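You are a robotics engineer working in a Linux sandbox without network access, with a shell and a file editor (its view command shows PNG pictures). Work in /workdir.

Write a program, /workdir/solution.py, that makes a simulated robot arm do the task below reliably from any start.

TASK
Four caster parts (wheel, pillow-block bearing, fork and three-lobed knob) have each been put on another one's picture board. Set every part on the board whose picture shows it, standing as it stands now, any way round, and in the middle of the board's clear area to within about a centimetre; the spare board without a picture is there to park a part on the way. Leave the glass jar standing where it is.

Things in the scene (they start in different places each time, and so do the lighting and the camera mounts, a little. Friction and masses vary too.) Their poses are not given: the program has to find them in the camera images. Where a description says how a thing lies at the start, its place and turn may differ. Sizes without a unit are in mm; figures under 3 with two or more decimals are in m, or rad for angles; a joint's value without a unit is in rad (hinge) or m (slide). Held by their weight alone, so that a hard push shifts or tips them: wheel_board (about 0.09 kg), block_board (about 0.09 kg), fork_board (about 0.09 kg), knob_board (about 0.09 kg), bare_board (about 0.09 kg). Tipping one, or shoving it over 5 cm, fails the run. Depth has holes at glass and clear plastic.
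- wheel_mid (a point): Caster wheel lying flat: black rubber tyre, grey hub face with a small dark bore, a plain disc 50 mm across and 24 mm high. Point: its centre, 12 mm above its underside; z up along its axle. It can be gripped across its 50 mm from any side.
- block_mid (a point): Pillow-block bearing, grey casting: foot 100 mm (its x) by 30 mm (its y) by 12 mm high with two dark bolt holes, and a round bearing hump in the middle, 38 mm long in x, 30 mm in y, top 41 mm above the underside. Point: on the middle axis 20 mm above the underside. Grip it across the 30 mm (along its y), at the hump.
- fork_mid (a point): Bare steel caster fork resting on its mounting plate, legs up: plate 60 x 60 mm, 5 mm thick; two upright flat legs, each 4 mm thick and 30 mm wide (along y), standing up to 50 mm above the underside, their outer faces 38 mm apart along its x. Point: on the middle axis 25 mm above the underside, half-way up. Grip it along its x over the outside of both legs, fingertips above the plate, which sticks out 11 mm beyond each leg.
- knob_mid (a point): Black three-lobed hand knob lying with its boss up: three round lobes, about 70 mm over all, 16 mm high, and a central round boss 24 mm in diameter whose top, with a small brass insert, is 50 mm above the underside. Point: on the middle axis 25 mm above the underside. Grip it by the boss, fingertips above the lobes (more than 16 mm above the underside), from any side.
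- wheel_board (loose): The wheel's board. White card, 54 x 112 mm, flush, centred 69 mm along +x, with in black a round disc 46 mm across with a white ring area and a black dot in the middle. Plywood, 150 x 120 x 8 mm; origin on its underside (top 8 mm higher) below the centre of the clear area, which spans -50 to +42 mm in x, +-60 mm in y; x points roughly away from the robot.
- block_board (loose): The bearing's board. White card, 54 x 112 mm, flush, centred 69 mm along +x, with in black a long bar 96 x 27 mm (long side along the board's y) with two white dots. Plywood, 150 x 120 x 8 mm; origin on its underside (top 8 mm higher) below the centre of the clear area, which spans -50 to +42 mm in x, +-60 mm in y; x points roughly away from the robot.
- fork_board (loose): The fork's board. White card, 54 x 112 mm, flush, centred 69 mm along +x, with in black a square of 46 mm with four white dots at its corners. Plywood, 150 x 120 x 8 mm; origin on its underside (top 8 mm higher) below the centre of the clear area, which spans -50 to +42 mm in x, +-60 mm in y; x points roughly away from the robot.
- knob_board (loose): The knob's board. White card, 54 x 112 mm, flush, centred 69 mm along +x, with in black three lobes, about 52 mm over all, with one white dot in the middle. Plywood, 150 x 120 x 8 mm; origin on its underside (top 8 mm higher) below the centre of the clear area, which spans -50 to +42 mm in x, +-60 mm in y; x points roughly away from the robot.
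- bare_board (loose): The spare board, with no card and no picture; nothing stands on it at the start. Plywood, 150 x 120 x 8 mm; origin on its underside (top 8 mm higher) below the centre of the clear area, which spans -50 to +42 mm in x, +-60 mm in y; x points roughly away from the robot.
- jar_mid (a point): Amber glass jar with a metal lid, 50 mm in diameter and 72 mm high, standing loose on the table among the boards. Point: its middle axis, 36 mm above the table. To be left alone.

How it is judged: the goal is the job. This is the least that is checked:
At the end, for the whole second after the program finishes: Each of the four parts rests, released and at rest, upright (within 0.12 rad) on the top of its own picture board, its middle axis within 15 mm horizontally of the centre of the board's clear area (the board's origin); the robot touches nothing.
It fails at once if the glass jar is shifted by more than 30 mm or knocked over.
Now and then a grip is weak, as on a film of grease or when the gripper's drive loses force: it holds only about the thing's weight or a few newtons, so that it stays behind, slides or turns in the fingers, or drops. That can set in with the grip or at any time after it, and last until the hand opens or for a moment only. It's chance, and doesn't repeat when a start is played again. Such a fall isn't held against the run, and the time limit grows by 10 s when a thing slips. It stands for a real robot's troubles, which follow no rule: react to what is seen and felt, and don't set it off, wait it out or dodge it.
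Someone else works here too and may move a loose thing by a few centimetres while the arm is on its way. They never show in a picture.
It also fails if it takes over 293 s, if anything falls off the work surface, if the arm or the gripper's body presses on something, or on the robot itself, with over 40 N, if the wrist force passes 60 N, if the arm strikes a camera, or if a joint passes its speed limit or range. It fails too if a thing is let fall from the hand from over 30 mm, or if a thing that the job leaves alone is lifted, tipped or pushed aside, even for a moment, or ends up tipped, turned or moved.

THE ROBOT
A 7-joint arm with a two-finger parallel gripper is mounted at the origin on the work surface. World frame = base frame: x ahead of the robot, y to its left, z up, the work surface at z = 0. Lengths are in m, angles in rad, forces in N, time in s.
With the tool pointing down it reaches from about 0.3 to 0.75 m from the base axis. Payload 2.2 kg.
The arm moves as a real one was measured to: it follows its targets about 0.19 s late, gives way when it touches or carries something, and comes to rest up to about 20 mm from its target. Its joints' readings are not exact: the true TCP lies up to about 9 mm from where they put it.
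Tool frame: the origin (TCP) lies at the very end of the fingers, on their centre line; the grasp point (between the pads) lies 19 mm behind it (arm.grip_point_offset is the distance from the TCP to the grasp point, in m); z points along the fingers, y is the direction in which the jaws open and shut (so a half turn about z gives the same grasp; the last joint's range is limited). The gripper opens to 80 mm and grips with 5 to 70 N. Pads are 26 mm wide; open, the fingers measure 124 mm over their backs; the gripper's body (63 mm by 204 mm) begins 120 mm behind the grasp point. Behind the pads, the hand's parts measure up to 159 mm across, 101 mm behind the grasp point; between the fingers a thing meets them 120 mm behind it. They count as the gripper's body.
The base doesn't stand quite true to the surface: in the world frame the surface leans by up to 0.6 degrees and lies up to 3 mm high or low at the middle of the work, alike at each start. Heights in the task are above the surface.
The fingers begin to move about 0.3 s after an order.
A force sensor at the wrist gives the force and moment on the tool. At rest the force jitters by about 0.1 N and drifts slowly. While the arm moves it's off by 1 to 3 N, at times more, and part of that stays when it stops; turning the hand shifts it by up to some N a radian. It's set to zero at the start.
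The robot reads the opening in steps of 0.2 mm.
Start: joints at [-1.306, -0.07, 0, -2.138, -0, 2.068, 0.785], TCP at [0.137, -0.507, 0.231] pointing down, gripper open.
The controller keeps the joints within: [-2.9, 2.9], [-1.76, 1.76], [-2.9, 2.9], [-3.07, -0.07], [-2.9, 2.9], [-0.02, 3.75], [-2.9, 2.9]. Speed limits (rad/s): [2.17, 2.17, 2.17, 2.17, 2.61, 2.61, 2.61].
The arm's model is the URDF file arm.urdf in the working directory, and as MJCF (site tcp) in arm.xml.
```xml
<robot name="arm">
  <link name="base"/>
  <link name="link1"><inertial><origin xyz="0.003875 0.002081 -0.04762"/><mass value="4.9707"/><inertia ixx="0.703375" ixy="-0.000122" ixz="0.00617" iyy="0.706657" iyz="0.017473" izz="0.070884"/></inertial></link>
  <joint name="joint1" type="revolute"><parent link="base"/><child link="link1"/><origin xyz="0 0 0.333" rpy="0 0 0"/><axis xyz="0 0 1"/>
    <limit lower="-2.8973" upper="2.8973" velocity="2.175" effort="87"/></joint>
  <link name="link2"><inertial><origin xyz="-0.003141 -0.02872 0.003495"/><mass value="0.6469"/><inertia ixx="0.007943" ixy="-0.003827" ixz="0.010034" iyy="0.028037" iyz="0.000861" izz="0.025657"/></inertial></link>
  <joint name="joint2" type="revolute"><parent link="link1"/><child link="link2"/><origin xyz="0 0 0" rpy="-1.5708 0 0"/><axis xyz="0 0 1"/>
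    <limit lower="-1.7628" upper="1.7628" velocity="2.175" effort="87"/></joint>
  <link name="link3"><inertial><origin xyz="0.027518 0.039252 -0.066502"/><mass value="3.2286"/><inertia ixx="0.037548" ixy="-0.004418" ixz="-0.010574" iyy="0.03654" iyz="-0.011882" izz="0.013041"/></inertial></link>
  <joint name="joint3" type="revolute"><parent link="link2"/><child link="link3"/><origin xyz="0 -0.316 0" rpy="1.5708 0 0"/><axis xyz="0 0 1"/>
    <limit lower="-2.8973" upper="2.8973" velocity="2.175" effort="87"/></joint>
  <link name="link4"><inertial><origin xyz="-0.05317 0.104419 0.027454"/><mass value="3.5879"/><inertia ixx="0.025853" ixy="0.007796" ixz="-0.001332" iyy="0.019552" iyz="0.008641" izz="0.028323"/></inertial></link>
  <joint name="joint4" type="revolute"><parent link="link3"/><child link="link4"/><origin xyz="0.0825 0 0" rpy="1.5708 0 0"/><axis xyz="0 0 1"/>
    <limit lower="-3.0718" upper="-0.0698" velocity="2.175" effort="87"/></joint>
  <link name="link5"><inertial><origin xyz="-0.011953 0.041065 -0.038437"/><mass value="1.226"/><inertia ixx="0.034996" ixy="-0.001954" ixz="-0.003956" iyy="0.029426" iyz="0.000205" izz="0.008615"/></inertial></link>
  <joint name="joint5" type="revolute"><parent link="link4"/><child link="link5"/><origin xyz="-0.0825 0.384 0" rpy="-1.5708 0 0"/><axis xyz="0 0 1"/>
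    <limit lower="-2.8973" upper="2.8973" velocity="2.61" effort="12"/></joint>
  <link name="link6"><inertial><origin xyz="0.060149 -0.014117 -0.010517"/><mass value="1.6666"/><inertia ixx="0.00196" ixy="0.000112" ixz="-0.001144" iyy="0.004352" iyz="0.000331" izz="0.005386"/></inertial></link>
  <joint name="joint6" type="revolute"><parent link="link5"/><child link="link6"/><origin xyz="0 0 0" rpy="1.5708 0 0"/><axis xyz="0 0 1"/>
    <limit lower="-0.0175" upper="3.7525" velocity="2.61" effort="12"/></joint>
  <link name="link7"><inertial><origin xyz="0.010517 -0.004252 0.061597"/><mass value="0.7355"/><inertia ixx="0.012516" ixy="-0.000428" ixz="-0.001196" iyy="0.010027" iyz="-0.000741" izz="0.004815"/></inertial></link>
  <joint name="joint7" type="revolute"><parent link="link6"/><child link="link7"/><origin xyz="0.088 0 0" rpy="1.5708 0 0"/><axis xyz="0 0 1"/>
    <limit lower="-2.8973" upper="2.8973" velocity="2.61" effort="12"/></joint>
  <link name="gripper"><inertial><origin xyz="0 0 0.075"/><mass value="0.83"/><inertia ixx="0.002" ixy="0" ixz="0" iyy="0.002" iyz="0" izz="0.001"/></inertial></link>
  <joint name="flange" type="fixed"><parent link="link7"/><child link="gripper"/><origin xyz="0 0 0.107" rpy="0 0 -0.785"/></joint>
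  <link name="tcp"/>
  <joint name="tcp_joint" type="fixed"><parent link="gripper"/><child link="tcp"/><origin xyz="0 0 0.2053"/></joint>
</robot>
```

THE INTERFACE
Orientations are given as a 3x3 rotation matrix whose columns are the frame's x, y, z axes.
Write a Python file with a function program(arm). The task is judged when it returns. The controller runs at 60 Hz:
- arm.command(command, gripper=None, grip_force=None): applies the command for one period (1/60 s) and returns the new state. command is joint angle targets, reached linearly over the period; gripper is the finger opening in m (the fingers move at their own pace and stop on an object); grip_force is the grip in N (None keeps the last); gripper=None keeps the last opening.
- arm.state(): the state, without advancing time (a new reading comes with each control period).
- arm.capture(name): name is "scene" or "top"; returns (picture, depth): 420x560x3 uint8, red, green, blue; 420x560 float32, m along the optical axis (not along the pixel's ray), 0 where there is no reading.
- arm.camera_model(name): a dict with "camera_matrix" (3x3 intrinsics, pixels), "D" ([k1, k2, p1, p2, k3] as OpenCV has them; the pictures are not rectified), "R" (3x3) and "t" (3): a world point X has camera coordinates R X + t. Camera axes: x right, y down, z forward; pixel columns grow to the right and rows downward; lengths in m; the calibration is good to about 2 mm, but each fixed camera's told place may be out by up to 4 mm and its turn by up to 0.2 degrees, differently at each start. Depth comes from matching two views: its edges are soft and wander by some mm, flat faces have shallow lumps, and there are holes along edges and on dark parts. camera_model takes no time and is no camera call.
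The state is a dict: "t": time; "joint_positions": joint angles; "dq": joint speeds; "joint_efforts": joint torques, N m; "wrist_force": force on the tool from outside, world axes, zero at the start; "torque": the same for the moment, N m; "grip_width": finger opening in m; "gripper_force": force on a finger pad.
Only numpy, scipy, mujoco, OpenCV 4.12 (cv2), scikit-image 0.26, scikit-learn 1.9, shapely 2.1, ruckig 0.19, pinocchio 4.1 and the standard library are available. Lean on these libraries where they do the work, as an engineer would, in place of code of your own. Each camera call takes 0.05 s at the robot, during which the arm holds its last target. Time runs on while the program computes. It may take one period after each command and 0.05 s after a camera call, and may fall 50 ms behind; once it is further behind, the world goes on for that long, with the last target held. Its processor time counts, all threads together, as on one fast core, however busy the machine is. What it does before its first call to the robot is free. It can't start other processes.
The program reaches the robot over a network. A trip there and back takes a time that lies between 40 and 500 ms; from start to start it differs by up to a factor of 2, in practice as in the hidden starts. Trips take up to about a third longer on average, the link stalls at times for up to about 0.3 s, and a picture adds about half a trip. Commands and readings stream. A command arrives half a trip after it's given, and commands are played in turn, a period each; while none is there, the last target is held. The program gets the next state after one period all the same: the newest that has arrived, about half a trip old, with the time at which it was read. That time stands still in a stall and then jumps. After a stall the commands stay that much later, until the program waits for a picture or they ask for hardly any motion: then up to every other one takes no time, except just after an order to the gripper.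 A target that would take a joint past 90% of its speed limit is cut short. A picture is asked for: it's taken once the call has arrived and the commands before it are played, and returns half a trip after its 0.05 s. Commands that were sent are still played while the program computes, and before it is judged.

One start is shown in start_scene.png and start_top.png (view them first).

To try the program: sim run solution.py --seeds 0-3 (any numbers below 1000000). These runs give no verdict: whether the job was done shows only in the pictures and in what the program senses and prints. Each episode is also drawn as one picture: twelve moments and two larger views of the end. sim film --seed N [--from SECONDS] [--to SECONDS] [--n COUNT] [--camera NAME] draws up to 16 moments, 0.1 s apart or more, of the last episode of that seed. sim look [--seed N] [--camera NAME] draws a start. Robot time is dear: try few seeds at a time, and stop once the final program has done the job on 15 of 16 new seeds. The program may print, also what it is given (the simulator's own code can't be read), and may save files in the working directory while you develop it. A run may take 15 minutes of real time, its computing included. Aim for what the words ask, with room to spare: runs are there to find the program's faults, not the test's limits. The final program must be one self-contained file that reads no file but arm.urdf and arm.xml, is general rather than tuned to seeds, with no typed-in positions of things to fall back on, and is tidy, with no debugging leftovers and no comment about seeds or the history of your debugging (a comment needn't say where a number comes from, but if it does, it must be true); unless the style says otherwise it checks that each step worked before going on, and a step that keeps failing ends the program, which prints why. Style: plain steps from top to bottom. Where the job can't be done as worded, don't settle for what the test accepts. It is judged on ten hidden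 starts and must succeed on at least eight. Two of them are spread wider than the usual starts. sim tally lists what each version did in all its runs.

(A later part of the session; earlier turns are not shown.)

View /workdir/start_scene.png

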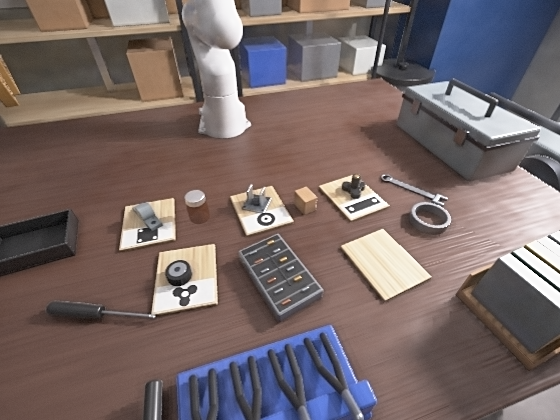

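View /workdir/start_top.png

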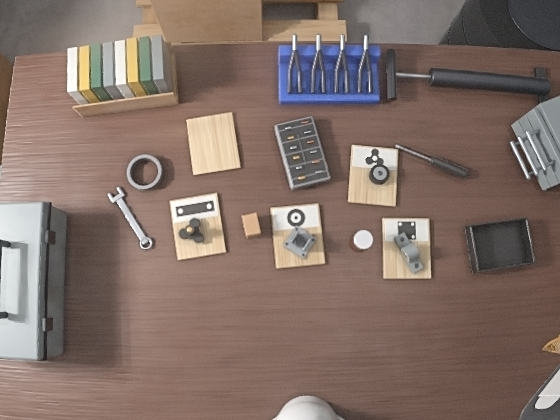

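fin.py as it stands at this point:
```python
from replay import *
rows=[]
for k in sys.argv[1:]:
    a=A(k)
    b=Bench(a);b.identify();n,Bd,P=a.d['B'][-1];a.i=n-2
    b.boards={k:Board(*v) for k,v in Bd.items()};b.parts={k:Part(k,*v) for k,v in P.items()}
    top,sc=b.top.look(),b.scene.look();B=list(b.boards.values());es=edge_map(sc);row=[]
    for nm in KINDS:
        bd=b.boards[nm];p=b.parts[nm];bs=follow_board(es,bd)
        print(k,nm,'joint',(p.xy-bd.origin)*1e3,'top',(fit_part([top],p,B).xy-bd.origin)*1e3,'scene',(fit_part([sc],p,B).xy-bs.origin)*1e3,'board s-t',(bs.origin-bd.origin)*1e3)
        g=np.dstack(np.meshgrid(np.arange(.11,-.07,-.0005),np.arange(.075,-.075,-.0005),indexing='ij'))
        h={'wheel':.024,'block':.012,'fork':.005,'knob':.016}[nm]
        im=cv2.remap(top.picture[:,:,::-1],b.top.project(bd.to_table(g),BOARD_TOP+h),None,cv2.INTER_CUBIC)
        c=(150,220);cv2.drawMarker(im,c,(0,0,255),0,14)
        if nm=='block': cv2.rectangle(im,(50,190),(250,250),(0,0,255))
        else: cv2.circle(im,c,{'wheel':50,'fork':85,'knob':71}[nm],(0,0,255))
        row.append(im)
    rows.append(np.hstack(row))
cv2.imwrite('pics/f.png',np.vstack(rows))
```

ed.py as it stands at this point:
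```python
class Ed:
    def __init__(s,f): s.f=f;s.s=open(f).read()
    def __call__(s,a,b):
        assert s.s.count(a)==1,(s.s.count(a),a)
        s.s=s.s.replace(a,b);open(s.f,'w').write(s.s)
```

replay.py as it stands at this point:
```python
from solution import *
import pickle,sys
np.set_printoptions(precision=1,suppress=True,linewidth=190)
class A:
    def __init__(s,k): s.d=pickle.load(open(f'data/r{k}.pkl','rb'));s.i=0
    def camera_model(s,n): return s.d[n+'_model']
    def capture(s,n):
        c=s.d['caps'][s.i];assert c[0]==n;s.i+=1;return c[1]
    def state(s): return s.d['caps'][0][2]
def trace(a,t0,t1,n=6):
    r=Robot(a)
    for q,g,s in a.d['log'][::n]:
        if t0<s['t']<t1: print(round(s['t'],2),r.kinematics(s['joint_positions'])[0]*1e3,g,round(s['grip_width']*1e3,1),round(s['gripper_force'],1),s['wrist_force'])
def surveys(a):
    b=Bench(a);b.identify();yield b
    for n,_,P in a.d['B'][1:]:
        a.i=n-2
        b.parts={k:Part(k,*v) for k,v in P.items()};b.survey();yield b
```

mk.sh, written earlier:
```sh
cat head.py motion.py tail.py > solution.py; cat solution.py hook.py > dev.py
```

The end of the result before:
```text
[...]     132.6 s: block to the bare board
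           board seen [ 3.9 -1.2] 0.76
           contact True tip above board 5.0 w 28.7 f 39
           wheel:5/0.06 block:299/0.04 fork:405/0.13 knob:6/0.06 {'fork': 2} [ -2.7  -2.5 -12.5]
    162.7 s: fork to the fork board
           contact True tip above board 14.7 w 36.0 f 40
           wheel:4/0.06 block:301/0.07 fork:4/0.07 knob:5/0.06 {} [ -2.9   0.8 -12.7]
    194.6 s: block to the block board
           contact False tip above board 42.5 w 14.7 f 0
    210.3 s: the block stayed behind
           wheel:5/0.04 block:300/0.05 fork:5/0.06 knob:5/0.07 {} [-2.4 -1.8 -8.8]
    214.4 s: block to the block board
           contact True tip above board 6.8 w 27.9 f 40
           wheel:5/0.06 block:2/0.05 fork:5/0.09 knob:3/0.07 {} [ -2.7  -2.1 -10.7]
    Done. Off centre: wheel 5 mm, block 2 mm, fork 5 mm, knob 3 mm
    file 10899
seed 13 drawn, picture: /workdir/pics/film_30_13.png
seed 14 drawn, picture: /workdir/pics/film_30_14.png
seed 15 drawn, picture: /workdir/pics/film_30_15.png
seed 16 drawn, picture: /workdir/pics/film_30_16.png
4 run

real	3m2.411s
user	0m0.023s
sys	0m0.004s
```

```bash
cd /workdir; python fin.py 79112 29331 13225 34789 13903| cut -c1-120; sim film --seed 16 --from 54 --to 84 --n 12
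```

View /workdir/pics/f.png

View /workdir/pics/film_30_16.png

```text
79112 wheel joint [-1.  -1.5] top [-3.3 -4.1] scene [-1.1 -1.9] board s-t [1.2 3. ]
79112 block joint [1.8 3. ] top [0.6 1.9] scene [3.3 3.2] board s-t [-0.3 -0. ]
79112 fork joint [-1.1 -0.7] top [-0.6  1.4] scene [-2.4  0.6] board s-t [ 0.7 -1.6]
79112 knob joint [2.8 6.6] top [3.1 5.9] scene [2.2 4.1] board s-t [-0.6  3.8]
29331 wheel joint [-2.4 -3.7] top [-3.  -3.6] scene [ 0.4 -3.6] board s-t [ 1.6 -3. ]
29331 block joint [0.2 6.2] top [0.3 8.6] scene [0.7 3.2] board s-t [-0.3 -0.1]
29331 fork joint [-3.6  0.3] top [-3.6  0.4] scene [-3.6 -2.9] board s-t [-0.5  3.1]
29331 knob joint [3.5 3.4] top [3.7 4.2] scene [7.4 1.1] board s-t [-4.  2.]
13225 wheel joint [ 0.1 -3.6] top [-0.3 -5.4] scene [ 1.2 -2.8] board s-t [-0.6  1.4]
13225 block joint [ 2.6 -1.8] top [ 3.5 -3.8] scene [ 3. -1.] board s-t [-0.8 -0.3]
13225 fork joint [3.6 1.7] top [4.9 1.1] scene [-1.2  3. ] board s-t [ 1.2 -1.9]
13225 knob joint [-5.7  3.5] top [-6.   3.9] scene [-6.9  3.9] board s-t [ 1.6 -0.6]
34789 wheel joint [-3.2 -0.7] top [-3.4 -0.8] scene [-3.   0.2] board s-t [-0.2 -1.1]
34789 block joint [ 4.2 -4.3] top [ 4.2 -5.2] scene [ 2.6 -4.1] board s-t [0.6 0.6]
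34789 fork joint [ 0.  -0.3] top [ 0.3 -0.3] scene [-0.4 -0.8] board s-t [0.4 0.5]
34789 knob joint [-3.8 -2.5] top [-3.7 -2.5] scene [-1.7 -1.9] board s-t [-1.  -1.3]
13903 wheel joint [0.4 0.7] top [1.9 0.5] scene [-1.1  2.5] board s-t [-0.4 -2. ]
13903 block joint [-2.3 -5.5] top [-2.6 -6.1] scene [ 0.8 -4.5] board s-t [0.  2.3]
13903 fork joint [-1.4 -0.9] top [-1.3 -0.9] scene [-2.5  0.6] board s-t [ 1.  -1.3]
13903 knob joint [-1.5 -0.8] top [-2.7 -2.1] scene [-3.4 -0.5] board s-t [2.1 0.5]
picture: /workdir/pics/part_0_16.png
```

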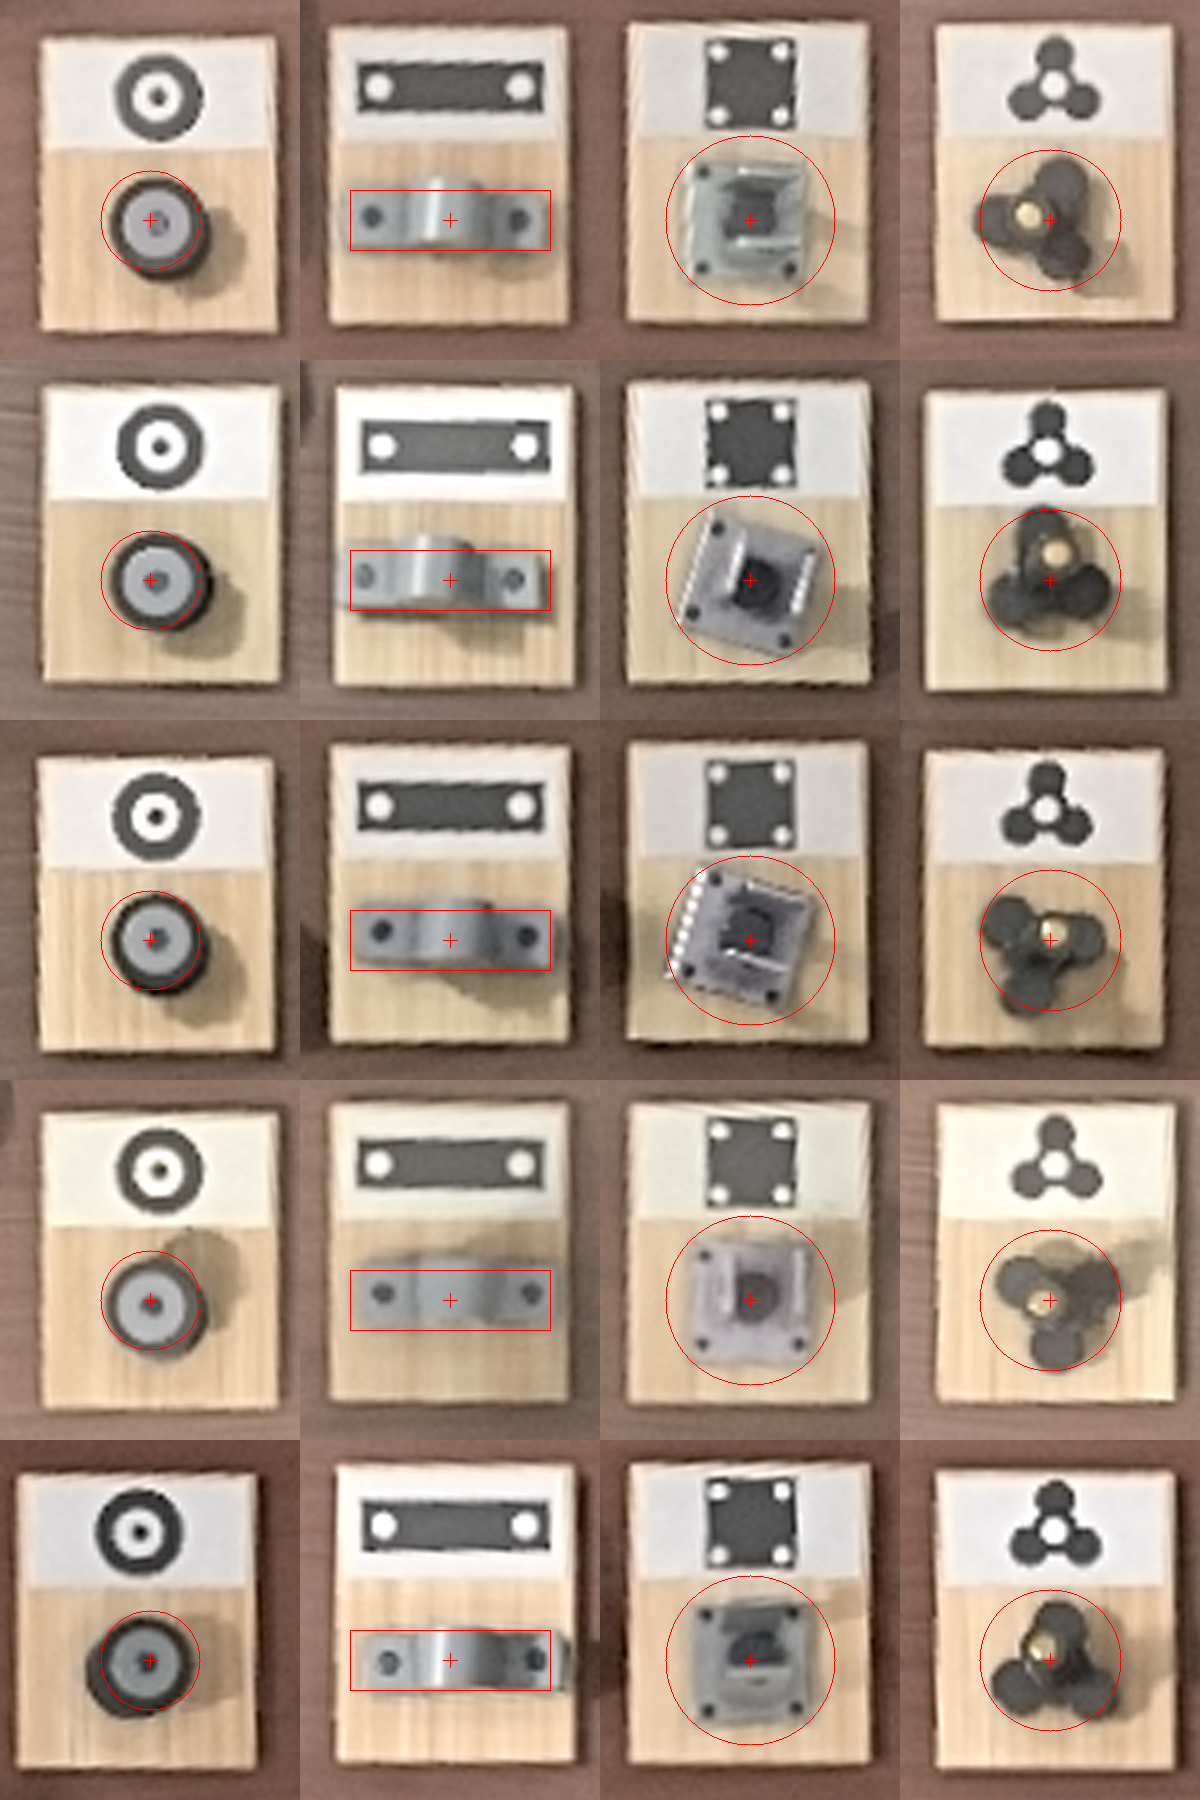

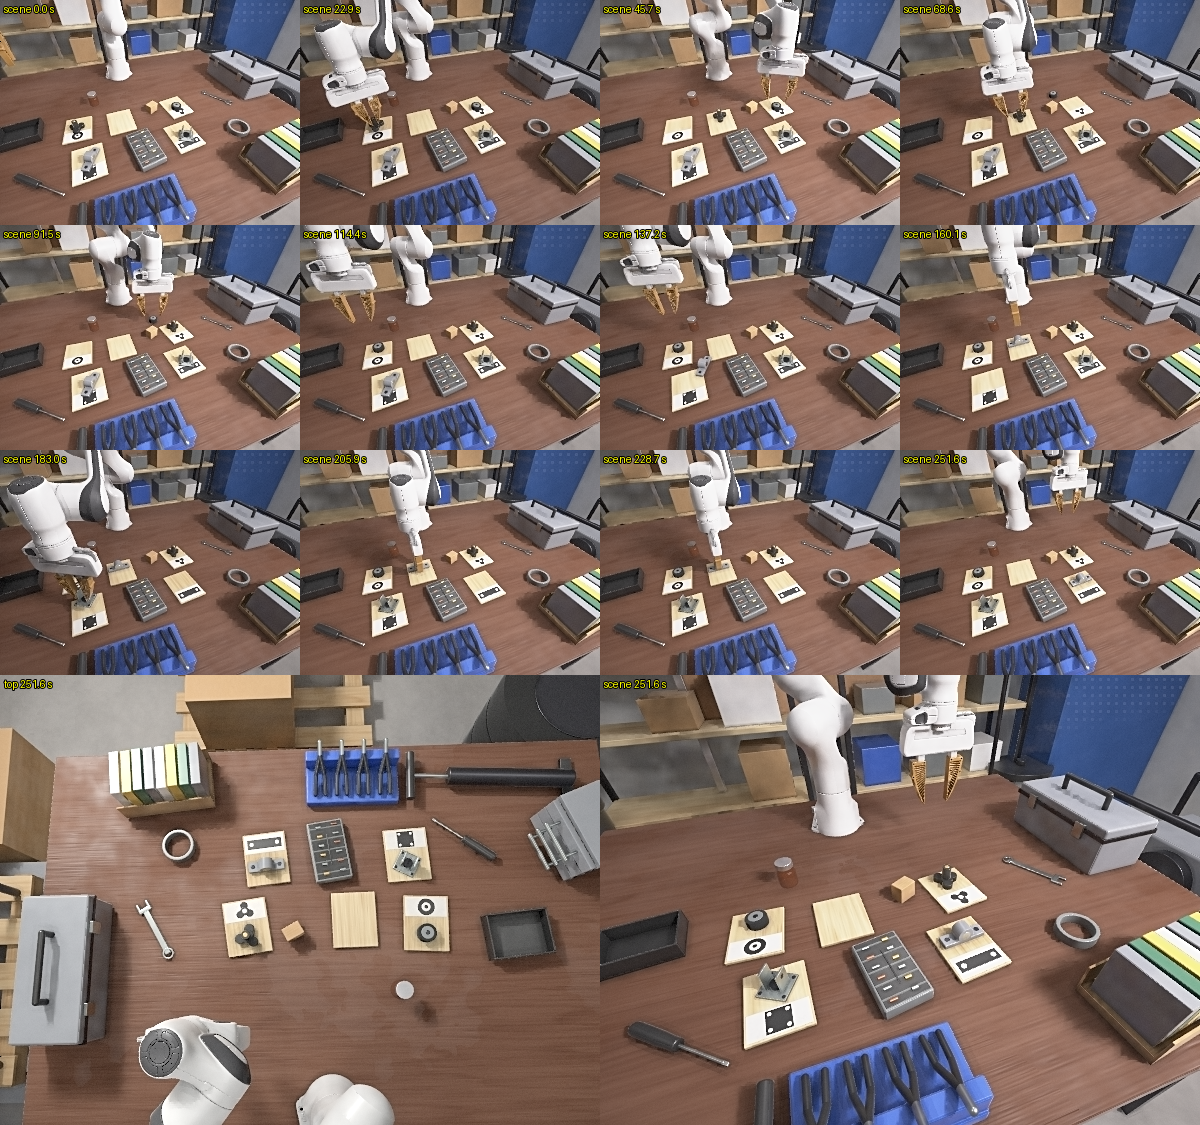

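```bash
cd /workdir; python - <<'E'
from ed import Ed
r=Ed('motion.py')
r('''        self.hold(LINK_DELAY + 0.4)
        for _ in range(12):
''','''        """Wait for the fingers to start and to stop again; returns their opening."""
        start = self.state["grip_width"]
        self.hold(2.5, until=lambda: abs(self.state["grip_width"] - start) > 0.003)
        for _ in range(12):
''')
r=Ed('hook.py')
r("caps=spy.caps,","caps=[(n,c if i<2 or i>=len(spy.caps)-2 else None,s) for i,(n,c,s) in enumerate(spy.caps)],")
E
sh mk.sh; cat > audit.py <<'E'
from replay import *
for k in sys.argv[1:]:
    a=A(k);b=Bench(a);b.identify();r=Robot(a);o=b.clutter_points();o=o[o[:,2]>.02];best=(1,)
    for q,g,s in a.d['log'][::8]:
        p,R,_=r.kinematics(s['joint_positions']);p[2]-=b.scene.table@[*p[:2],1]+.006
        n=o[np.linalg.norm(o[:,:2]-p[:2],axis=1)<.14]
        best=min(best,(hand_clearance(n,p[:2],p[2],np.arctan2(R[1,0],R[0,0]),s['grip_width']),s['t']))
    i0,i1=[[c for c in a.d['caps'] if c[0]=='top'][j][1][0].astype('f4') for j in(0,-1)]
    # shift of each piece of clutter between the first and the last picture
    v=View(b.top,None,cv2.medianBlur(b.clutter,3));P=v.points()
    m=(v.solid_height()>.014)&(P[...,0]>.29)&(P[...,0]<.8)&(abs(P[...,1])<.48)&~np.any([x.covers(P[...,:2],.01) for x in b.boards.values()],0)
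    L,n=ndimage.label(ndimage.binary_opening(m));sh=[]
    for sl in ndimage.find_objects(L):
        if (L[sl]>0).sum()<120: continue
        w=tuple(slice(max(x.start-3,0),x.stop+3) for x in sl);M=np.eye(2,3,dtype='f4')
        try: M=cv2.findTransformECC(i0[w][...,1].copy(),i1[w][...,1].copy(),M,cv2.MOTION_TRANSLATION)[1];sh.append(np.hypot(*M[:,2])*2.4)
        except cv2.error: sh.append(np.nan)
    print(k,'least gap mm',round(best[0]*1e3),'at',round(best[1]),'clutter shifts mm',np.array(sh))
E
python audit.py 37694 37349 73690 34005 13225 34789 13903 22612 9444 45801 66886 1871 79112 29331; cat solution.py; awk 'length>100' solution.py
```

```text
37694 least gap mm 43 at 42 clutter shifts mm [2.2 0.1 0.2 0.  0.  0. ]
37349 least gap mm 37 at 44 clutter shifts mm [0.3 0.  0.1 0.  0.1 0.1 0.1]
73690 least gap mm 41 at 116 clutter shifts mm [0.  0.2 0.  0.2 0.1]
34005 least gap mm 32 at 43 clutter shifts mm [0.2 0.  0.1 0.  0.1 0.2]
13225 least gap mm 42 at 128 clutter shifts mm [1.1 0.  0.  0.1 0.  0.1 0.2 0.2]
34789 least gap mm 43 at 41 clutter shifts mm [0.1 0.  0.  nan 1.8 0.3 1.1]
13903 least gap mm 41 at 55 clutter shifts mm [0.1 0.1 0.2 0.1 0.1 0.1]
22612 least gap mm 33 at 37 clutter shifts mm [0.1 0.  0.  0.1 0.1 0.1 0. ]
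9444 least gap mm 11 at 91 clutter shifts mm [0.  0.  0.2 0.1 0.4 0.3]
45801 least gap mm 46 at 73 clutter shifts mm [0.3 0.  0.2 0.  0.1 0.2]
66886 least gap mm 53 at 9 clutter shifts mm [1.  0.7 0.1 0.4 0.2 0.3 0.2 0.2]
1871 least gap mm 27 at 114 clutter shifts mm [0.1 0.1 0.1 0.2 0.1 0.1]
79112 least gap mm 38 at 117 clutter shifts mm [0.4 0.  0.1 0.1 0.3 0.  0.2]
29331 least gap mm 17 at 146 clutter shifts mm [0.  0.1 0.  0.2 0.  0. ]
"""Put four caster parts on the boards whose pictures show them.

The steps are in program() at the end of the file. Things are located in the "table frame":
the top camera's x and y, with z the height above the table as the cameras see it.
"""
import contextlib
import itertools
from dataclasses import dataclass, replace

import cv2
import mujoco
import numpy as np
from scipy import ndimage
from scipy.optimize import linear_sum_assignment, minimize
from scipy.spatial import ConvexHull
from scipy.spatial.transform import Rotation

cv2.setNumThreads(1)


class Failure(Exception):
    """A step did not work; the message says why."""


def turn(yaw):
    return Rotation.from_euler("z", yaw).as_matrix()


def pointing_down(yaw):
    return turn(yaw) @ np.diag([1.0, -1.0, -1.0])


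def wrap(angle, period):
    return (angle + period / 2) % period - period / 2


# ------------------------------------------------------------------ what the things look like

class Shape:
    """A solid made of MJCF geoms, for predicting what a depth camera sees of it."""

    def __init__(self, geoms, assets=""):
        self.model = mujoco.MjModel.from_xml_string(
            f"<mujoco><asset>{assets}</asset><worldbody><body>{geoms}</body></worldbody></mujoco>")
        self.data = mujoco.MjData(self.model)
        mujoco.mj_forward(self.model, self.data)

    def depth(self, eye, rays, position, rotation):
        """Depth along each ray from the eye to the solid, inf where the ray misses it."""
        local = rays.reshape(-1, 3) @ rotation
        depth, geom = np.empty(len(local)), np.empty(len(local), np.int32)
        mujoco.mj_multiRay(self.model, self.data, (eye - position) @ rotation, local.ravel(),
                           None, True, -1, geom, depth, None, len(local), 10.0)
        return np.where(geom < 0, np.inf, depth).reshape(rays.shape[:2])


def box(size, bottom=0.0, x=0.0):
    a, b, c = np.array(size) / 2
    return f'<geom type="box" size="{a} {b} {c}" pos="{x} 0 {bottom + c}"/>'


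def disc(radius, height, x=0.0, y=0.0):
    return f'<geom type="cylinder" size="{radius} {height / 2}" pos="{x} {y} {height / 2}"/>'


@dataclass(frozen=True)
class Kind:
    shape: Shape
    height: float
    radius: float       # of the circle round its footprint
    symmetry: float     # turn after which it looks the same; 0 if it is round
    width: float        # between the fingers
    tip_height: float   # of the fingertips above its underside when it is gripped
    hand_yaw: float     # turn of the hand against the part; None if any side will do


THIRDS = np.array([[np.cos(a), np.sin(a)] for a in np.radians([0, 120, 240])])
HUMP = '<geom type="cylinder" size="0.019 0.015" pos="0 0 0.022" euler="90 0 0"/>'
KINDS = {
    "wheel": Kind(Shape(disc(0.025, 0.024)), 0.024, 0.025, 0.0, 0.050, 0.004, None),
    "block": Kind(Shape(box((0.1, 0.03, 0.012)) + box((0.038, 0.03, 0.022)) + HUMP),
                  0.041, 0.053, np.pi, 0.030, 0.007, 0.0),
    "fork": Kind(Shape(box((0.06, 0.06, 0.005))
                       + "".join(box((0.004, 0.03, 0.05), x=x) for x in (-0.017, 0.017))),
                 0.050, 0.043, np.pi, 0.038, 0.014, np.pi / 2),
    "knob": Kind(Shape(disc(0.012, 0.05) + disc(0.017, 0.016)
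                       + "".join(disc(0.014, 0.016, *xy) for xy in 0.022 * THIRDS)),
                 0.050, 0.036, 2 * np.pi / 3, 0.024, 0.023, None),
}

# A finger is a wedge: distance behind the tip, half its width, its thickness.
FINGER_SECTIONS = [(0.0, 0.0085, 0.003), (0.082, 0.012, 0.038), (0.122, 0.013, 0.038)]
FINGER_CORNERS = np.array([(side * half, y, -back) for back, half, thick in FINGER_SECTIONS
                           for side in (-1, 1) for y in (0, thick)])
FINGER_FACES = ConvexHull(FINGER_CORNERS).equations
FINGER = Shape('<geom type="mesh" mesh="finger"/>',
               f'<mesh name="finger" vertex="{" ".join(map(str, FINGER_CORNERS.flat))}"/>')

BOARD_TOP = 0.008
BOARD_HALF = np.array([0.075, 0.060])
BOARD_MIDDLE = np.array([0.025, 0.0])   # the middle of the plywood, from the board's origin
CARD_MIDDLE = np.array([0.069, 0.0])
CARD_GRID = np.dstack(np.mgrid[-25:26, -53:54]) / 1000


def card_pictures():
    """Where each card is black, on CARD_GRID."""
    x, y = np.moveaxis(abs(CARD_GRID), 2, 0)

    def dot(radius, at=(0, 0)):
        return np.linalg.norm(CARD_GRID - at, axis=2) < radius

    lobes = np.any([dot(0.0095, xy) for xy in 0.017 * THIRDS], axis=0)
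    return {
        "wheel": dot(0.023) & ~dot(0.012) | dot(0.004),
        "block": (x < 0.0135) & (y < 0.048) & (np.hypot(x, y - 0.036) > 0.0065),
        "fork": (x < 0.023) & (y < 0.023) & (np.hypot(x - 0.016, y - 0.016) > 0.0045),
        "knob": (lobes | dot(0.011)) & ~dot(0.0065),
    }


@dataclass(frozen=True)
class Board:
    origin: np.ndarray
    yaw: float
    score: float = 0.0   # share of its outline that was seen

    def to_table(self, xy):
        return self.origin + xy @ turn(self.yaw)[:2, :2].T

    def covers(self, xy, margin=0.0):
        local = (xy - self.origin) @ turn(self.yaw)[:2, :2] - BOARD_MIDDLE
        return np.all(abs(local) < BOARD_HALF + margin, axis=-1)


@dataclass(frozen=True)
class Part:
    name: str
    position: np.ndarray   # the middle of its underside
    yaw: float
    misfit: float = 0.0    # 0 if the depth picture shows just this shape, 1 if nothing is there

    @property
    def kind(self):
        return KINDS[self.name]

    @property
    def xy(self):
        return self.position[:2]

    @property
    def grip_height(self):
        """Of the fingertips; high enough to clear a board that lies next to the part."""
        return max(self.position[2], BOARD_TOP) + self.kind.tip_height


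# ------------------------------------------------------------------ cameras

CELL = 0.002
MAP_CORNER = np.array([0.16, -0.60])
MAP = MAP_CORNER + CELL * np.dstack(np.mgrid[:370, :600])   # the table within the arm's reach


def map_index(xy):
    return np.moveaxis((xy - MAP_CORNER) / CELL, -1, 0)


def read_map(values, xy):
    return ndimage.map_coordinates(values, map_index(xy), order=1)


class Camera:
    """A fixed camera, with its rays in the table frame."""

    def __init__(self, arm, name):
        self.arm, self.name = arm, name
        model = arm.camera_model(name)
        self.matrix, self.distortion = model["camera_matrix"], model["D"]
        pixels = np.dstack(np.mgrid[:420, :560][::-1]).reshape(-1, 1, 2).astype(float)
        flat = cv2.undistortPoints(pixels, self.matrix, self.distortion).reshape(420, 560, 2)
        self.to_camera = np.array(model["R"])
        self.eye = -model["t"] @ self.to_camera
        self.rays = np.dstack([flat, np.ones((420, 560))]) @ self.to_camera
        self.table = self.map_pixels = None

    def level(self, depth):
        """Fit the table's plane (z = table . [x, y, 1]) and measure heights from it."""
        points = (self.eye + self.rays * depth[..., None])[::3, ::3].reshape(-1, 3)
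        on_map = np.all((points[:, :2] > MAP[0, 0]) & (points[:, :2] < MAP[-1, -1]), axis=1)
        points = points[on_map & (abs(points[:, 2]) < 0.02)]
        terms = np.c_[points[:, :2], np.ones(len(points))]
        inliers = np.ones(len(points), bool)
        for band in (0.006, 0.004, 0.003, 0.003, 0.003):
            self.table = np.linalg.lstsq(terms[inliers], points[inliers, 2], rcond=None)[0]
            inliers = abs(terms @ self.table - points[:, 2]) < band
        shear = np.eye(3)
        shear[2, :2] = -self.table[:2]
        self.rays = self.rays @ shear.T
        self.to_camera = self.to_camera @ np.linalg.inv(shear)
        self.move_to(shear @ self.eye - [0, 0, self.table[2]])

    def move_to(self, eye):
        self.eye = eye
        self.map_pixels = self.project(MAP, BOARD_TOP)

    def project(self, xy, z):
        points = np.concatenate([xy, np.broadcast_to(z, xy.shape[:-1])[..., None]], axis=-1)
        seen = (points.reshape(-1, 3) - self.eye) @ self.to_camera.T
        pixels = cv2.projectPoints(seen, np.zeros(3), np.zeros(3), self.matrix, self.distortion)[0]
        return pixels.reshape(xy.shape).astype(np.float32)

    def window(self, position, radius, height):
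        """The rows and columns that show an upright cylinder."""
        angles = np.arange(8) * np.pi / 4
        ring = position[:2] + radius * np.c_[np.cos(angles), np.sin(angles)]
        pixels = np.vstack([self.project(ring, position[2] + z) for z in (0, height)])
        left, top = np.clip(pixels.min(axis=0), 0, (552, 412)).astype(int)
        right, bottom = np.clip(pixels.max(axis=0) + 2, 8, (560, 420)).astype(int)
        return slice(top, bottom), slice(left, right)

    def look(self):
        picture, depth = self.arm.capture(self.name)
        if self.table is None:
            self.level(depth)
        return View(self, picture, depth)


class View:
    """One picture. `valid` marks the pixels with a depth that are lower than any raised hand."""

    def __init__(self, camera, picture, depth):
        self.camera, self.picture, self.depth = camera, picture, depth
        self.height = (camera.eye[2] + camera.rays[..., 2] * depth).astype(np.float32)
        high = (depth > 0) & (self.height > 0.085)
        self.valid = (depth > 0) & (cv2.dilate(high.astype(np.uint8), np.ones((7, 7))) == 0)

    def brightness(self):
        return np.log(self.picture[..., 1].astype(np.float32) + 20)

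    def solid_height(self):
        return np.where(self.depth > 0, self.height, 0).astype(np.float32)

    def points(self, window=np.s_[:, :]):
        return self.camera.eye + self.camera.rays[window] * self.depth[window][..., None]


# ------------------------------------------------------------------ finding boards

def board_outline():
    """Points round a board, from its origin, and the inward normals there."""
    points, normals = [], []
    for axis, side in itertools.product((0, 1), (-1, 1)):
        normal, along = -side * np.eye(2)[axis], np.eye(2)[1 - axis]
        for s in np.arange(0.005 - BOARD_HALF[1 - axis], BOARD_HALF[1 - axis] - 0.004, 0.002):
            points.append(BOARD_MIDDLE - normal * BOARD_HALF + s * along)
            normals.append(normal)
    return np.array(points), np.array(normals)


OUTLINE, INWARD = board_outline()


def edge_map(view):
    """Steps towards brighter, on MAP, wherever the picture shows something as low as a board."""
    pixels = view.camera.map_pixels
    bright = cv2.remap(view.brightness(), pixels, None, cv2.INTER_LINEAR)
    tall = ((view.depth > 0) & (view.height > BOARD_TOP + 0.012)).astype(np.uint8)
    hidden = cv2.remap(cv2.dilate(tall, np.ones((3, 3))), pixels, None, cv2.INTER_NEAREST,
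                       borderValue=1)
    slope = np.array(np.gradient(cv2.GaussianBlur(bright, (0, 0), 1.2)))
    return slope * (hidden == 0) / np.hypot(np.hypot(*slope), 0.05)


def outline_score(edges, origins, yaw):
    """How well the edges show a board at each of the origins."""
    rotation = turn(yaw)[:2, :2]
    points, normals = origins[..., None, :] + OUTLINE @ rotation.T, INWARD @ rotation.T
    return sum(read_map(edges[i], points) * normals[:, i] for i in (0, 1)).mean(axis=-1)


def search_boards(edges, yaws, count, near=None, reach=0.07):
    """The best `count` boards that do not overlap, on the whole map or near a point."""
    pad = 60
    corner, size = np.zeros(2, int), MAP.shape[:2]
    if near is not None:
        half = pad + int(reach / CELL)
        corner, size = np.maximum(map_index(near).astype(int) - half, 0), (2 * half, 2 * half)
    window = tuple(slice(c, c + n) for c, n in zip(corner, size))
    scores = []
    for yaw in yaws:
        rotation = turn(yaw)[:2, :2]
        cells = tuple(np.rint(OUTLINE @ rotation.T / CELL + pad).astype(int).T)
        score = 0
        for edge, normal in zip(edges, (INWARD @ rotation.T).T):
            kernel = np.zeros((2 * pad + 1, 2 * pad + 1), np.float32)
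            np.add.at(kernel, cells, normal)
            score = score + cv2.filter2D(edge[window], -1, kernel, borderType=cv2.BORDER_CONSTANT)
        scores.append(score)
    best, best_yaw, places = np.max(scores, axis=0), np.argmax(scores, axis=0), MAP[window]
    if near is not None:
        best[np.linalg.norm(places - near, axis=2) > reach] = -np.inf
    boards = []
    for _ in range(count):
        cell = np.unravel_index(best.argmax(), best.shape)
        start = np.r_[places[cell], yaws[best_yaw[cell]]]
        simplex = start + np.vstack([np.zeros(3), np.diag([0.002, 0.002, 0.03])])
        fit = minimize(lambda v: -outline_score(edges, v[:2], v[2]), start, method="Nelder-Mead",
                       options={"initial_simplex": simplex, "xatol": 5e-4, "fatol": 1e-3})
        boards.append(Board(fit.x[:2], fit.x[2], -fit.fun))
        best[boards[-1].covers(places, 0.035)] = -np.inf
    return boards


def follow_board(edges, board):
    return search_boards(edges, board.yaw + np.radians(np.arange(-28, 29, 4)), 1, board.origin)[0]


def read_card(view, board, part):
    """How well the card matches each picture, leaving out what the part on the board hides."""
    camera = view.camera
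    pixels = camera.project(board.to_table(CARD_MIDDLE + CARD_GRID), BOARD_TOP)
    window = camera.window(part.position, part.kind.radius + 0.01, part.kind.height)
    hidden = np.zeros(view.depth.shape, np.uint8)
    hidden[window] = predict_height(camera, window, part) > 0
    seen = cv2.remap(cv2.dilate(hidden, np.ones((3, 3))), pixels, None, cv2.INTER_NEAREST) == 0
    dark = -cv2.remap(view.brightness(), pixels, None, cv2.INTER_LINEAR)
    return [np.corrcoef(dark[seen], ndimage.gaussian_filter(1.0 * black, 1.5)[seen])[0, 1]
            for black in card_pictures().values()]


# ------------------------------------------------------------------ finding parts and fingers

DEPTH_BLUR = 1.4   # pixels


def soften(image):
    return cv2.GaussianBlur(image.astype(np.float32), (0, 0), DEPTH_BLUR)


def predict_height(camera, window, part):
< truncated lines 355-736 >
... near = MAP[np.linalg.norm(MAP - part.xy, axis=2) < part.kind.radius + margin]
                clouds.append(np.c_[near, np.full(len(near), part.position[2] + part.kind.height)])
        return np.vstack(clouds)

    def off_centre(self, name):
        return np.linalg.norm(self.parts[name].xy - self.boards[name].origin)

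    def watch_hand(self, robot, view):
        """Note how far from the joints' TCP the view shows the real one."""
        tcp, rotation = robot.pose()
        tcp[2] -= self.scene.table @ [*tcp[:2], 1]
        seen = tcp + self.hand_error(tcp)
        for slack in (0.012,) if self.hand_errors else (0.025, 0.012):
            if seen is not None:
                seen = fit_fingers(view, seen, rotation, robot.state["grip_width"], slack)
        if seen is not None and np.linalg.norm(seen - tcp) < 0.025:
            self.hand_errors.append((tcp, seen - tcp))
        if not self.hand_errors:
            raise Failure("the fingers are not in sight")

    def hand_error(self, point):
        if not self.hand_errors:
            return np.zeros(3)
        places, errors = np.moveaxis(self.hand_errors, 1, 0)
        weights = 1 / (0.12 ** 2 + np.sum((places - point)[:, :2] ** 2, axis=1))
        return np.average(errors, axis=0, weights=weights)

    def aim(self, xy, height):
        """The robot's target that brings the real TCP to a place in the table frame."""
        point = np.r_[xy, height]
        return point - self.hand_error(point) + [0, 0, self.scene.table @ [*xy, 1]]


# ------------------------------------------------------------------ keeping clear of things

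HOVER = 0.13                        # fingertip height at which the scene camera sees under the hand
CARRY_GAP = 0.008                   # under a part that hangs from the very fingertips
LOOKOUT = np.array([0.20, 0.27])    # either side of the base, out of both cameras' way


def hand_clearance(obstacles, xy, height, yaw, opening):
    """The least horizontal gap between the hand, fingertips at this height, and the points."""
    x, y, above = ((obstacles - [*xy, height]) @ turn(yaw)).T
    body = above > 0.13
    finger_back = opening / 2 + np.interp(above, [0, 0.045, 0.085], [0.015, 0.022, 0.040])
    gaps = np.c_[abs(x) - np.where(body, 0.032, 0.013), abs(y) - np.where(body, 0.102, finger_back)]
    gaps = gaps[above > -0.004]
    distance = np.linalg.norm(np.maximum(gaps, 0), axis=1) + np.minimum(gaps.max(axis=1), 0)
    return distance.min(initial=1.0)


def choose_hand(bench, part, yaws, preferred):
    """The turn and opening of the hand with room round them, nearest the preferred turn."""
    name, kind, xy = part.name, part.kind, part.xy
    obstacles = bench.obstacles(but=name)
    obstacles = obstacles[np.linalg.norm(obstacles[:, :2] - xy, axis=1) < 0.14]
    azimuth, choices = np.arctan2(xy[1], xy[0]), []
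    for yaw, play in itertools.product(yaws, (0.040, 0.028, 0.018)):
        if -1.65 < yaw - azimuth < 2.2:
            opening = min(kind.width + play, 0.08)
            room = hand_clearance(obstacles, xy, part.grip_height, yaw, opening)
            merit = min(room, 0.015) + 0.15 * play - 0.001 * abs(yaw - preferred)
            choices.append((merit, room, yaw, opening))
    _, room, yaw, opening = max(choices)
    if room < -0.002:
        raise Failure(f"there is no room for the fingers round the {name}")
    return yaw, opening


def height_map(obstacles, radius):
    """On MAP: the highest point within a radius, or lower than it by the fingers' length for
    those that only the gripper's body comes near."""
    coarse = 3
    tops = np.full(np.array(MAP.shape[:2]) // coarse + 1, BOARD_TOP, np.float32)
    cells = np.rint(map_index(obstacles[:, :2]) / coarse).astype(int)
    inside = np.all((cells >= 0) & (cells < np.array(tops.shape)[:, None]), axis=0)
    np.maximum.at(tops, tuple(cells[:, inside]), obstacles[inside, 2])

    def widen(by):
        size = 2 * int(np.ceil(by / (coarse * CELL))) + 1
        return cv2.dilate(tops, cv2.getStructuringElement(cv2.MORPH_ELLIPSE, (size, size)))

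    return np.maximum(widen(radius), widen(0.13) - 0.13).repeat(coarse, 0).repeat(coarse, 1)


def carry_path(bench, part, goal):
    """A smooth way to the goal that keeps low and goes round things, as (x, y, fingertip height).

    The part clears everything on it even if it has slid down to the very fingertips.
    """
    kind = part.kind
    heights = height_map(bench.obstacles(but=part.name, margin=0.03),
                         max(kind.radius, kind.width / 2 + 0.025) + 0.015)
    u = np.linspace(0, 1, 40)[:, None]
    bends = np.mgrid[-4:5, -4:5].reshape(2, -1).T * 0.08
    first, second = (bends[i.ravel(), None] for i in np.indices((len(bends), len(bends))))
    paths = part.xy + u * (goal - part.xy) + 3 * u * (1 - u) * ((1 - u) * first + u * second)
    moves = np.diff(paths, axis=1)
    strides, below = np.linalg.norm(moves, axis=2), read_map(heights, paths)
    bending = abs(wrap(np.diff(np.arctan2(moves[..., 1], moves[..., 0]), axis=1), 2 * np.pi))
    reach = np.linalg.norm(paths, axis=2)
    outside = np.maximum(0.35 - reach, 0) + np.maximum(reach - 0.72, 0)
    cost = (strides * (1 + 150 * (below[:, 1:] - BOARD_TOP) + 300 * outside[:, 1:])).sum(axis=1)
    best = np.argmin(cost + 0.03 * bending.sum(axis=1) + 0.3 * bending.max(axis=1))
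    need = np.maximum(below[best], part.position[2])
    lift = ndimage.uniform_filter1d(ndimage.maximum_filter1d(need, 9), 7, mode="nearest")
    return np.c_[paths[best], lift + kind.height + CARRY_GAP]


# ------------------------------------------------------------------ the steps

GRIP_FORCE = 40.0
ANY_YAW = np.arange(-12, 13) * np.pi / 12
HALF_TURNS = np.arange(-3, 3) * np.pi
CENTRED = 0.008         # a part further than this from its place is set down once more
CLOSE_ENOUGH = 0.010    # and one further than this again and again
TRIES = 4
LAST_START = 260.0      # a move begun later would not end within the time limit


def travel(robot, bench, xy, yaw):
    """Take the empty hand up and round the base to above a place."""
    ends = np.array([robot.position[:2], xy])
    reach = np.linspace(*np.linalg.norm(ends, axis=1), 30)
    azimuth = np.linspace(*np.arctan2(ends[:, 1], ends[:, 0]), 30)
    path = np.c_[reach * np.cos(azimuth), reach * np.sin(azimuth)]
    height = max(HOVER, read_map(height_map(bench.obstacles(), 0.07), path[3:]).max() + 0.03)
    start, goal = bench.aim(ends[0], height), bench.aim(xy, height)
    if robot.position[2] < start[2] - 0.015:
        robot.follow(np.r_[robot.position[:2], start[2]], speed=0.16)
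    path += np.linspace(0, 1, 30)[:, None] * (goal[:2] - xy)
    points = np.c_[path, np.linspace(robot.position[2], goal[2], 30)]
    if not robot.follow(points[1:], yaw, speed=0.32, stop=robot.pushed(15)):
        raise Failure("the hand met something on its way")


def persist(look):
    """Take up to three looks, since each depth picture has its own flaws."""
    for _ in range(2):
        with contextlib.suppress(Failure):
            return look()
    return look()


def choose_move(bench, setbacks, touched_up):
    """The next part to move and the board for it, or None when all are in place."""
    def in_the_way(board, name):
        return [other for other in bench.parts.values() if other.name != name
                and bench.boards[board].covers(other.xy, other.kind.radius / 2)]

    waiting = [name for name in sorted(KINDS, key=setbacks.get)
               if bench.off_centre(name) > (CLOSE_ENOUGH if name in touched_up else CENTRED)]
    if not waiting:
        return None
    for name in waiting:
        if not in_the_way(name, name):
            return name, name
    part = min((other for name in waiting for other in in_the_way(name, name)),
               key=lambda other: np.linalg.norm(other.xy - bench.boards["bare"].origin))
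    if in_the_way("bare", part.name):
        raise Failure(f"there is no free board to park the {part.name} on")
    return part.name, "bare"


def hover_over(robot, bench, name):
    """Bring the open hand above a part and look at both; returns the hand's turn and opening."""
    part, kind = bench.parts[name], KINDS[name]
    if robot.state["gripper_force"] > 0.5:
        raise Failure("the hand is not empty")
    to_camera = bench.scene.eye[:2] - part.xy
    yaws = ANY_YAW if kind.hand_yaw is None else part.yaw + kind.hand_yaw + HALF_TURNS
    yaw, opening = choose_hand(bench, part, yaws, np.arctan2(to_camera[1], to_camera[0]))
    robot.set_fingers(opening)
    travel(robot, bench, part.xy, yaw)
    robot.settle()

    view = bench.scene.look()
    robot.hold(0.05)
    bench.watch_hand(robot, view)
    seen = locate([view], part, 0.06, list(bench.boards.values()))
    twist = 0.0 if kind.hand_yaw is None else wrap(seen.yaw - part.yaw, np.pi)
    if seen.misfit > WORST_FIT or np.linalg.norm(seen.xy - part.xy) > 0.012 or abs(twist) > 0.3:
        raise Failure(f"the {name} is no longer where it was")
    bench.parts[name] = seen
    return yaw + twist / 2, opening


def grip(robot, bench, name, yaw, opening):
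    """Go down round a part and close the fingers; returns a test for whether it has left them."""
    part, kind, bumped = bench.parts[name], KINDS[name], robot.pushed(7)
    target = bench.aim(part.xy, part.grip_height)
    robot.follow(target + [0, 0, kind.height - kind.tip_height + 0.015], yaw, speed=0.12)
    robot.follow(target, speed=0.05, stop=bumped)
    robot.settle(stop=bumped)
    if bumped() or robot.pose()[0][2] > target[2] + 0.008:
        raise Failure(f"the fingers came down on something at the {name}")
    robot.trim(target)
    robot.set_fingers(0.0, GRIP_FORCE)
    width = robot.wait_for_fingers()
    if not -0.007 < width - kind.width < 0.003:   # the pads give by some millimetres
        let_go(robot, opening)
        raise Failure(f"the fingers closed to {1000 * width:.0f} mm at the {name}")
    return lambda: robot.state["grip_width"] < width / 2 and robot.state["gripper_force"] < 0.5


def carry(robot, bench, name, board, lost):
    """Lift the part and take it above a board; returns the opening with which to let go."""
    part, goal = bench.parts[name], bench.resting(name, board.origin)
    # Only when it lies across the board does the block fit the clear area.
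    yaws = board.yaw + (np.pi / 2 + HALF_TURNS if name == "block" else ANY_YAW)
    yaw, opening = choose_hand(bench, goal, yaws, robot.yaw)
    path = np.array([bench.aim(point[:2], point[2]) for point in carry_path(bench, part, goal.xy)])
    robot.follow(np.r_[robot.position[:2], path[0, 2]], speed=0.07)
    robot.settle(stop=lost)
    if lost():
        raise Failure(f"the {name} stayed behind")

    bumped = robot.pushed(12)
    arrived = robot.follow(path[1:], yaw, speed=0.18, stop=lambda: lost() or bumped())
    robot.settle(stop=lost)
    if lost() or not arrived:
        bench.parts[name] = bench.resting(name, robot.pose()[0][:2])
        raise Failure(f"the {name} {'fell' if lost() else 'met something'} on the way")
    bench.parts[name] = goal
    return opening


def board_has_moved(bench, board):
    """Look at the board under the hand, and note it if it lies elsewhere now."""
    known = bench.boards[board]
    seen = follow_board(edge_map(bench.scene.look()), known)
    moved = seen.score > 0.45 and np.linalg.norm(seen.origin - known.origin) > 0.007
    if moved:
        bench.boards[board] = seen
    return moved


def set_down(robot, bench, name, lost):
    """Centre the part and lower it until the board bears it."""
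    part, kind = bench.parts[name], KINDS[name]
    target = bench.aim(part.xy, BOARD_TOP + kind.height + CARRY_GAP)
    if robot.position[2] > target[2] + 0.003:
        robot.follow(target, speed=0.06, stop=lost)
        robot.settle()
    robot.trim(target)
    if not robot.feel_down(kind.height - kind.tip_height + CARRY_GAP + 0.02, stop=lost):
        raise Failure(f"the {name} fell at the board" if lost()
                      else f"no board was felt under the {name}")


def let_go(robot, opening):
    robot.set_fingers(opening)
    if robot.wait_for_fingers() < opening - 0.004:
        raise Failure("the fingers do not open")


def move_part(robot, bench, name, board):
    """Move one part to a board; if that goes wrong, set it down where the hand is."""
    yaw, opening = hover_over(robot, bench, name)
    lost = grip(robot, bench, name, yaw, opening)
    try:
        opening = carry(robot, bench, name, bench.boards[board], lost)
        if board_has_moved(bench, board):
            opening = carry(robot, bench, name, bench.boards[board], lost)
        set_down(robot, bench, name, lost)
    except Failure:
        if robot.feel_down(robot.position[2] + 0.02, stop=lost):
            let_go(robot, KINDS[name].width + 0.018)
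        raise
    let_go(robot, opening)


def program(arm):
    bench = Bench(arm)
    setbacks, touched_up = dict.fromkeys(KINDS, 0), set()
    try:
        # 1. Find the boards, their pictures and the parts.
        persist(bench.identify)
        robot = Robot(arm)

        # 2. Choose a part whose board is free, or else one to park on the spare board.
        while move := choose_move(bench, setbacks, touched_up):
            name, board = move
            if setbacks[name] >= TRIES:
                raise Failure(f"moving the {name} went wrong {TRIES} times")
            if robot.state["t"] > LAST_START:
                raise Failure(f"there is no time left to move the {name}")
            if board == name and bench.off_centre(name) < 0.015:
                touched_up.add(name)

            # 3. Move it.
            print(f"{robot.state['t']:5.1f} s: {name} to the {board} board")
            try:
                move_part(robot, bench, name, board)
            except Failure as trouble:
                print(f"{robot.state['t']:5.1f} s: {trouble}")

            # 4. Take the hand out of the cameras' way and see what came of it.
            travel(robot, bench, LOOKOUT * [1, np.copysign(1, robot.position[1])], 0.0)
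            robot.hold(0.2)
            persist(bench.survey)
            miss = np.linalg.norm(bench.parts[name].xy - bench.boards[board].origin)
            setbacks[name] = 0 if miss < CENTRED else setbacks[name] + 1
    except Failure as reason:
        print(f"Stopped: {reason}.")
        return
    print("Done. Off centre:", ", ".join(
        f"{name} {1000 * bench.off_centre(name):.0f} mm" for name in KINDS))
        xy = camera.eye[:2] + ray[:2] * (guess.position[2] + kind.height / 2 - camera.eye[2]) / ray[2]
    """Where the view shows the TCP, going by the fingers' outline and depth; None if it does not."""
        x, y, z = np.broadcast_arrays(local[..., 0], side * local[..., 1] - opening / 2, local[..., 2])
        seconds = max(0.35 + along[-1] / speed, 30 * abs(np.diff(trial, axis=0)).max() / JOINT_SPEED)
        lumps = np.any([board.covers(points[:, :2], 0.006) for board in self.boards.values()], axis=0)
```

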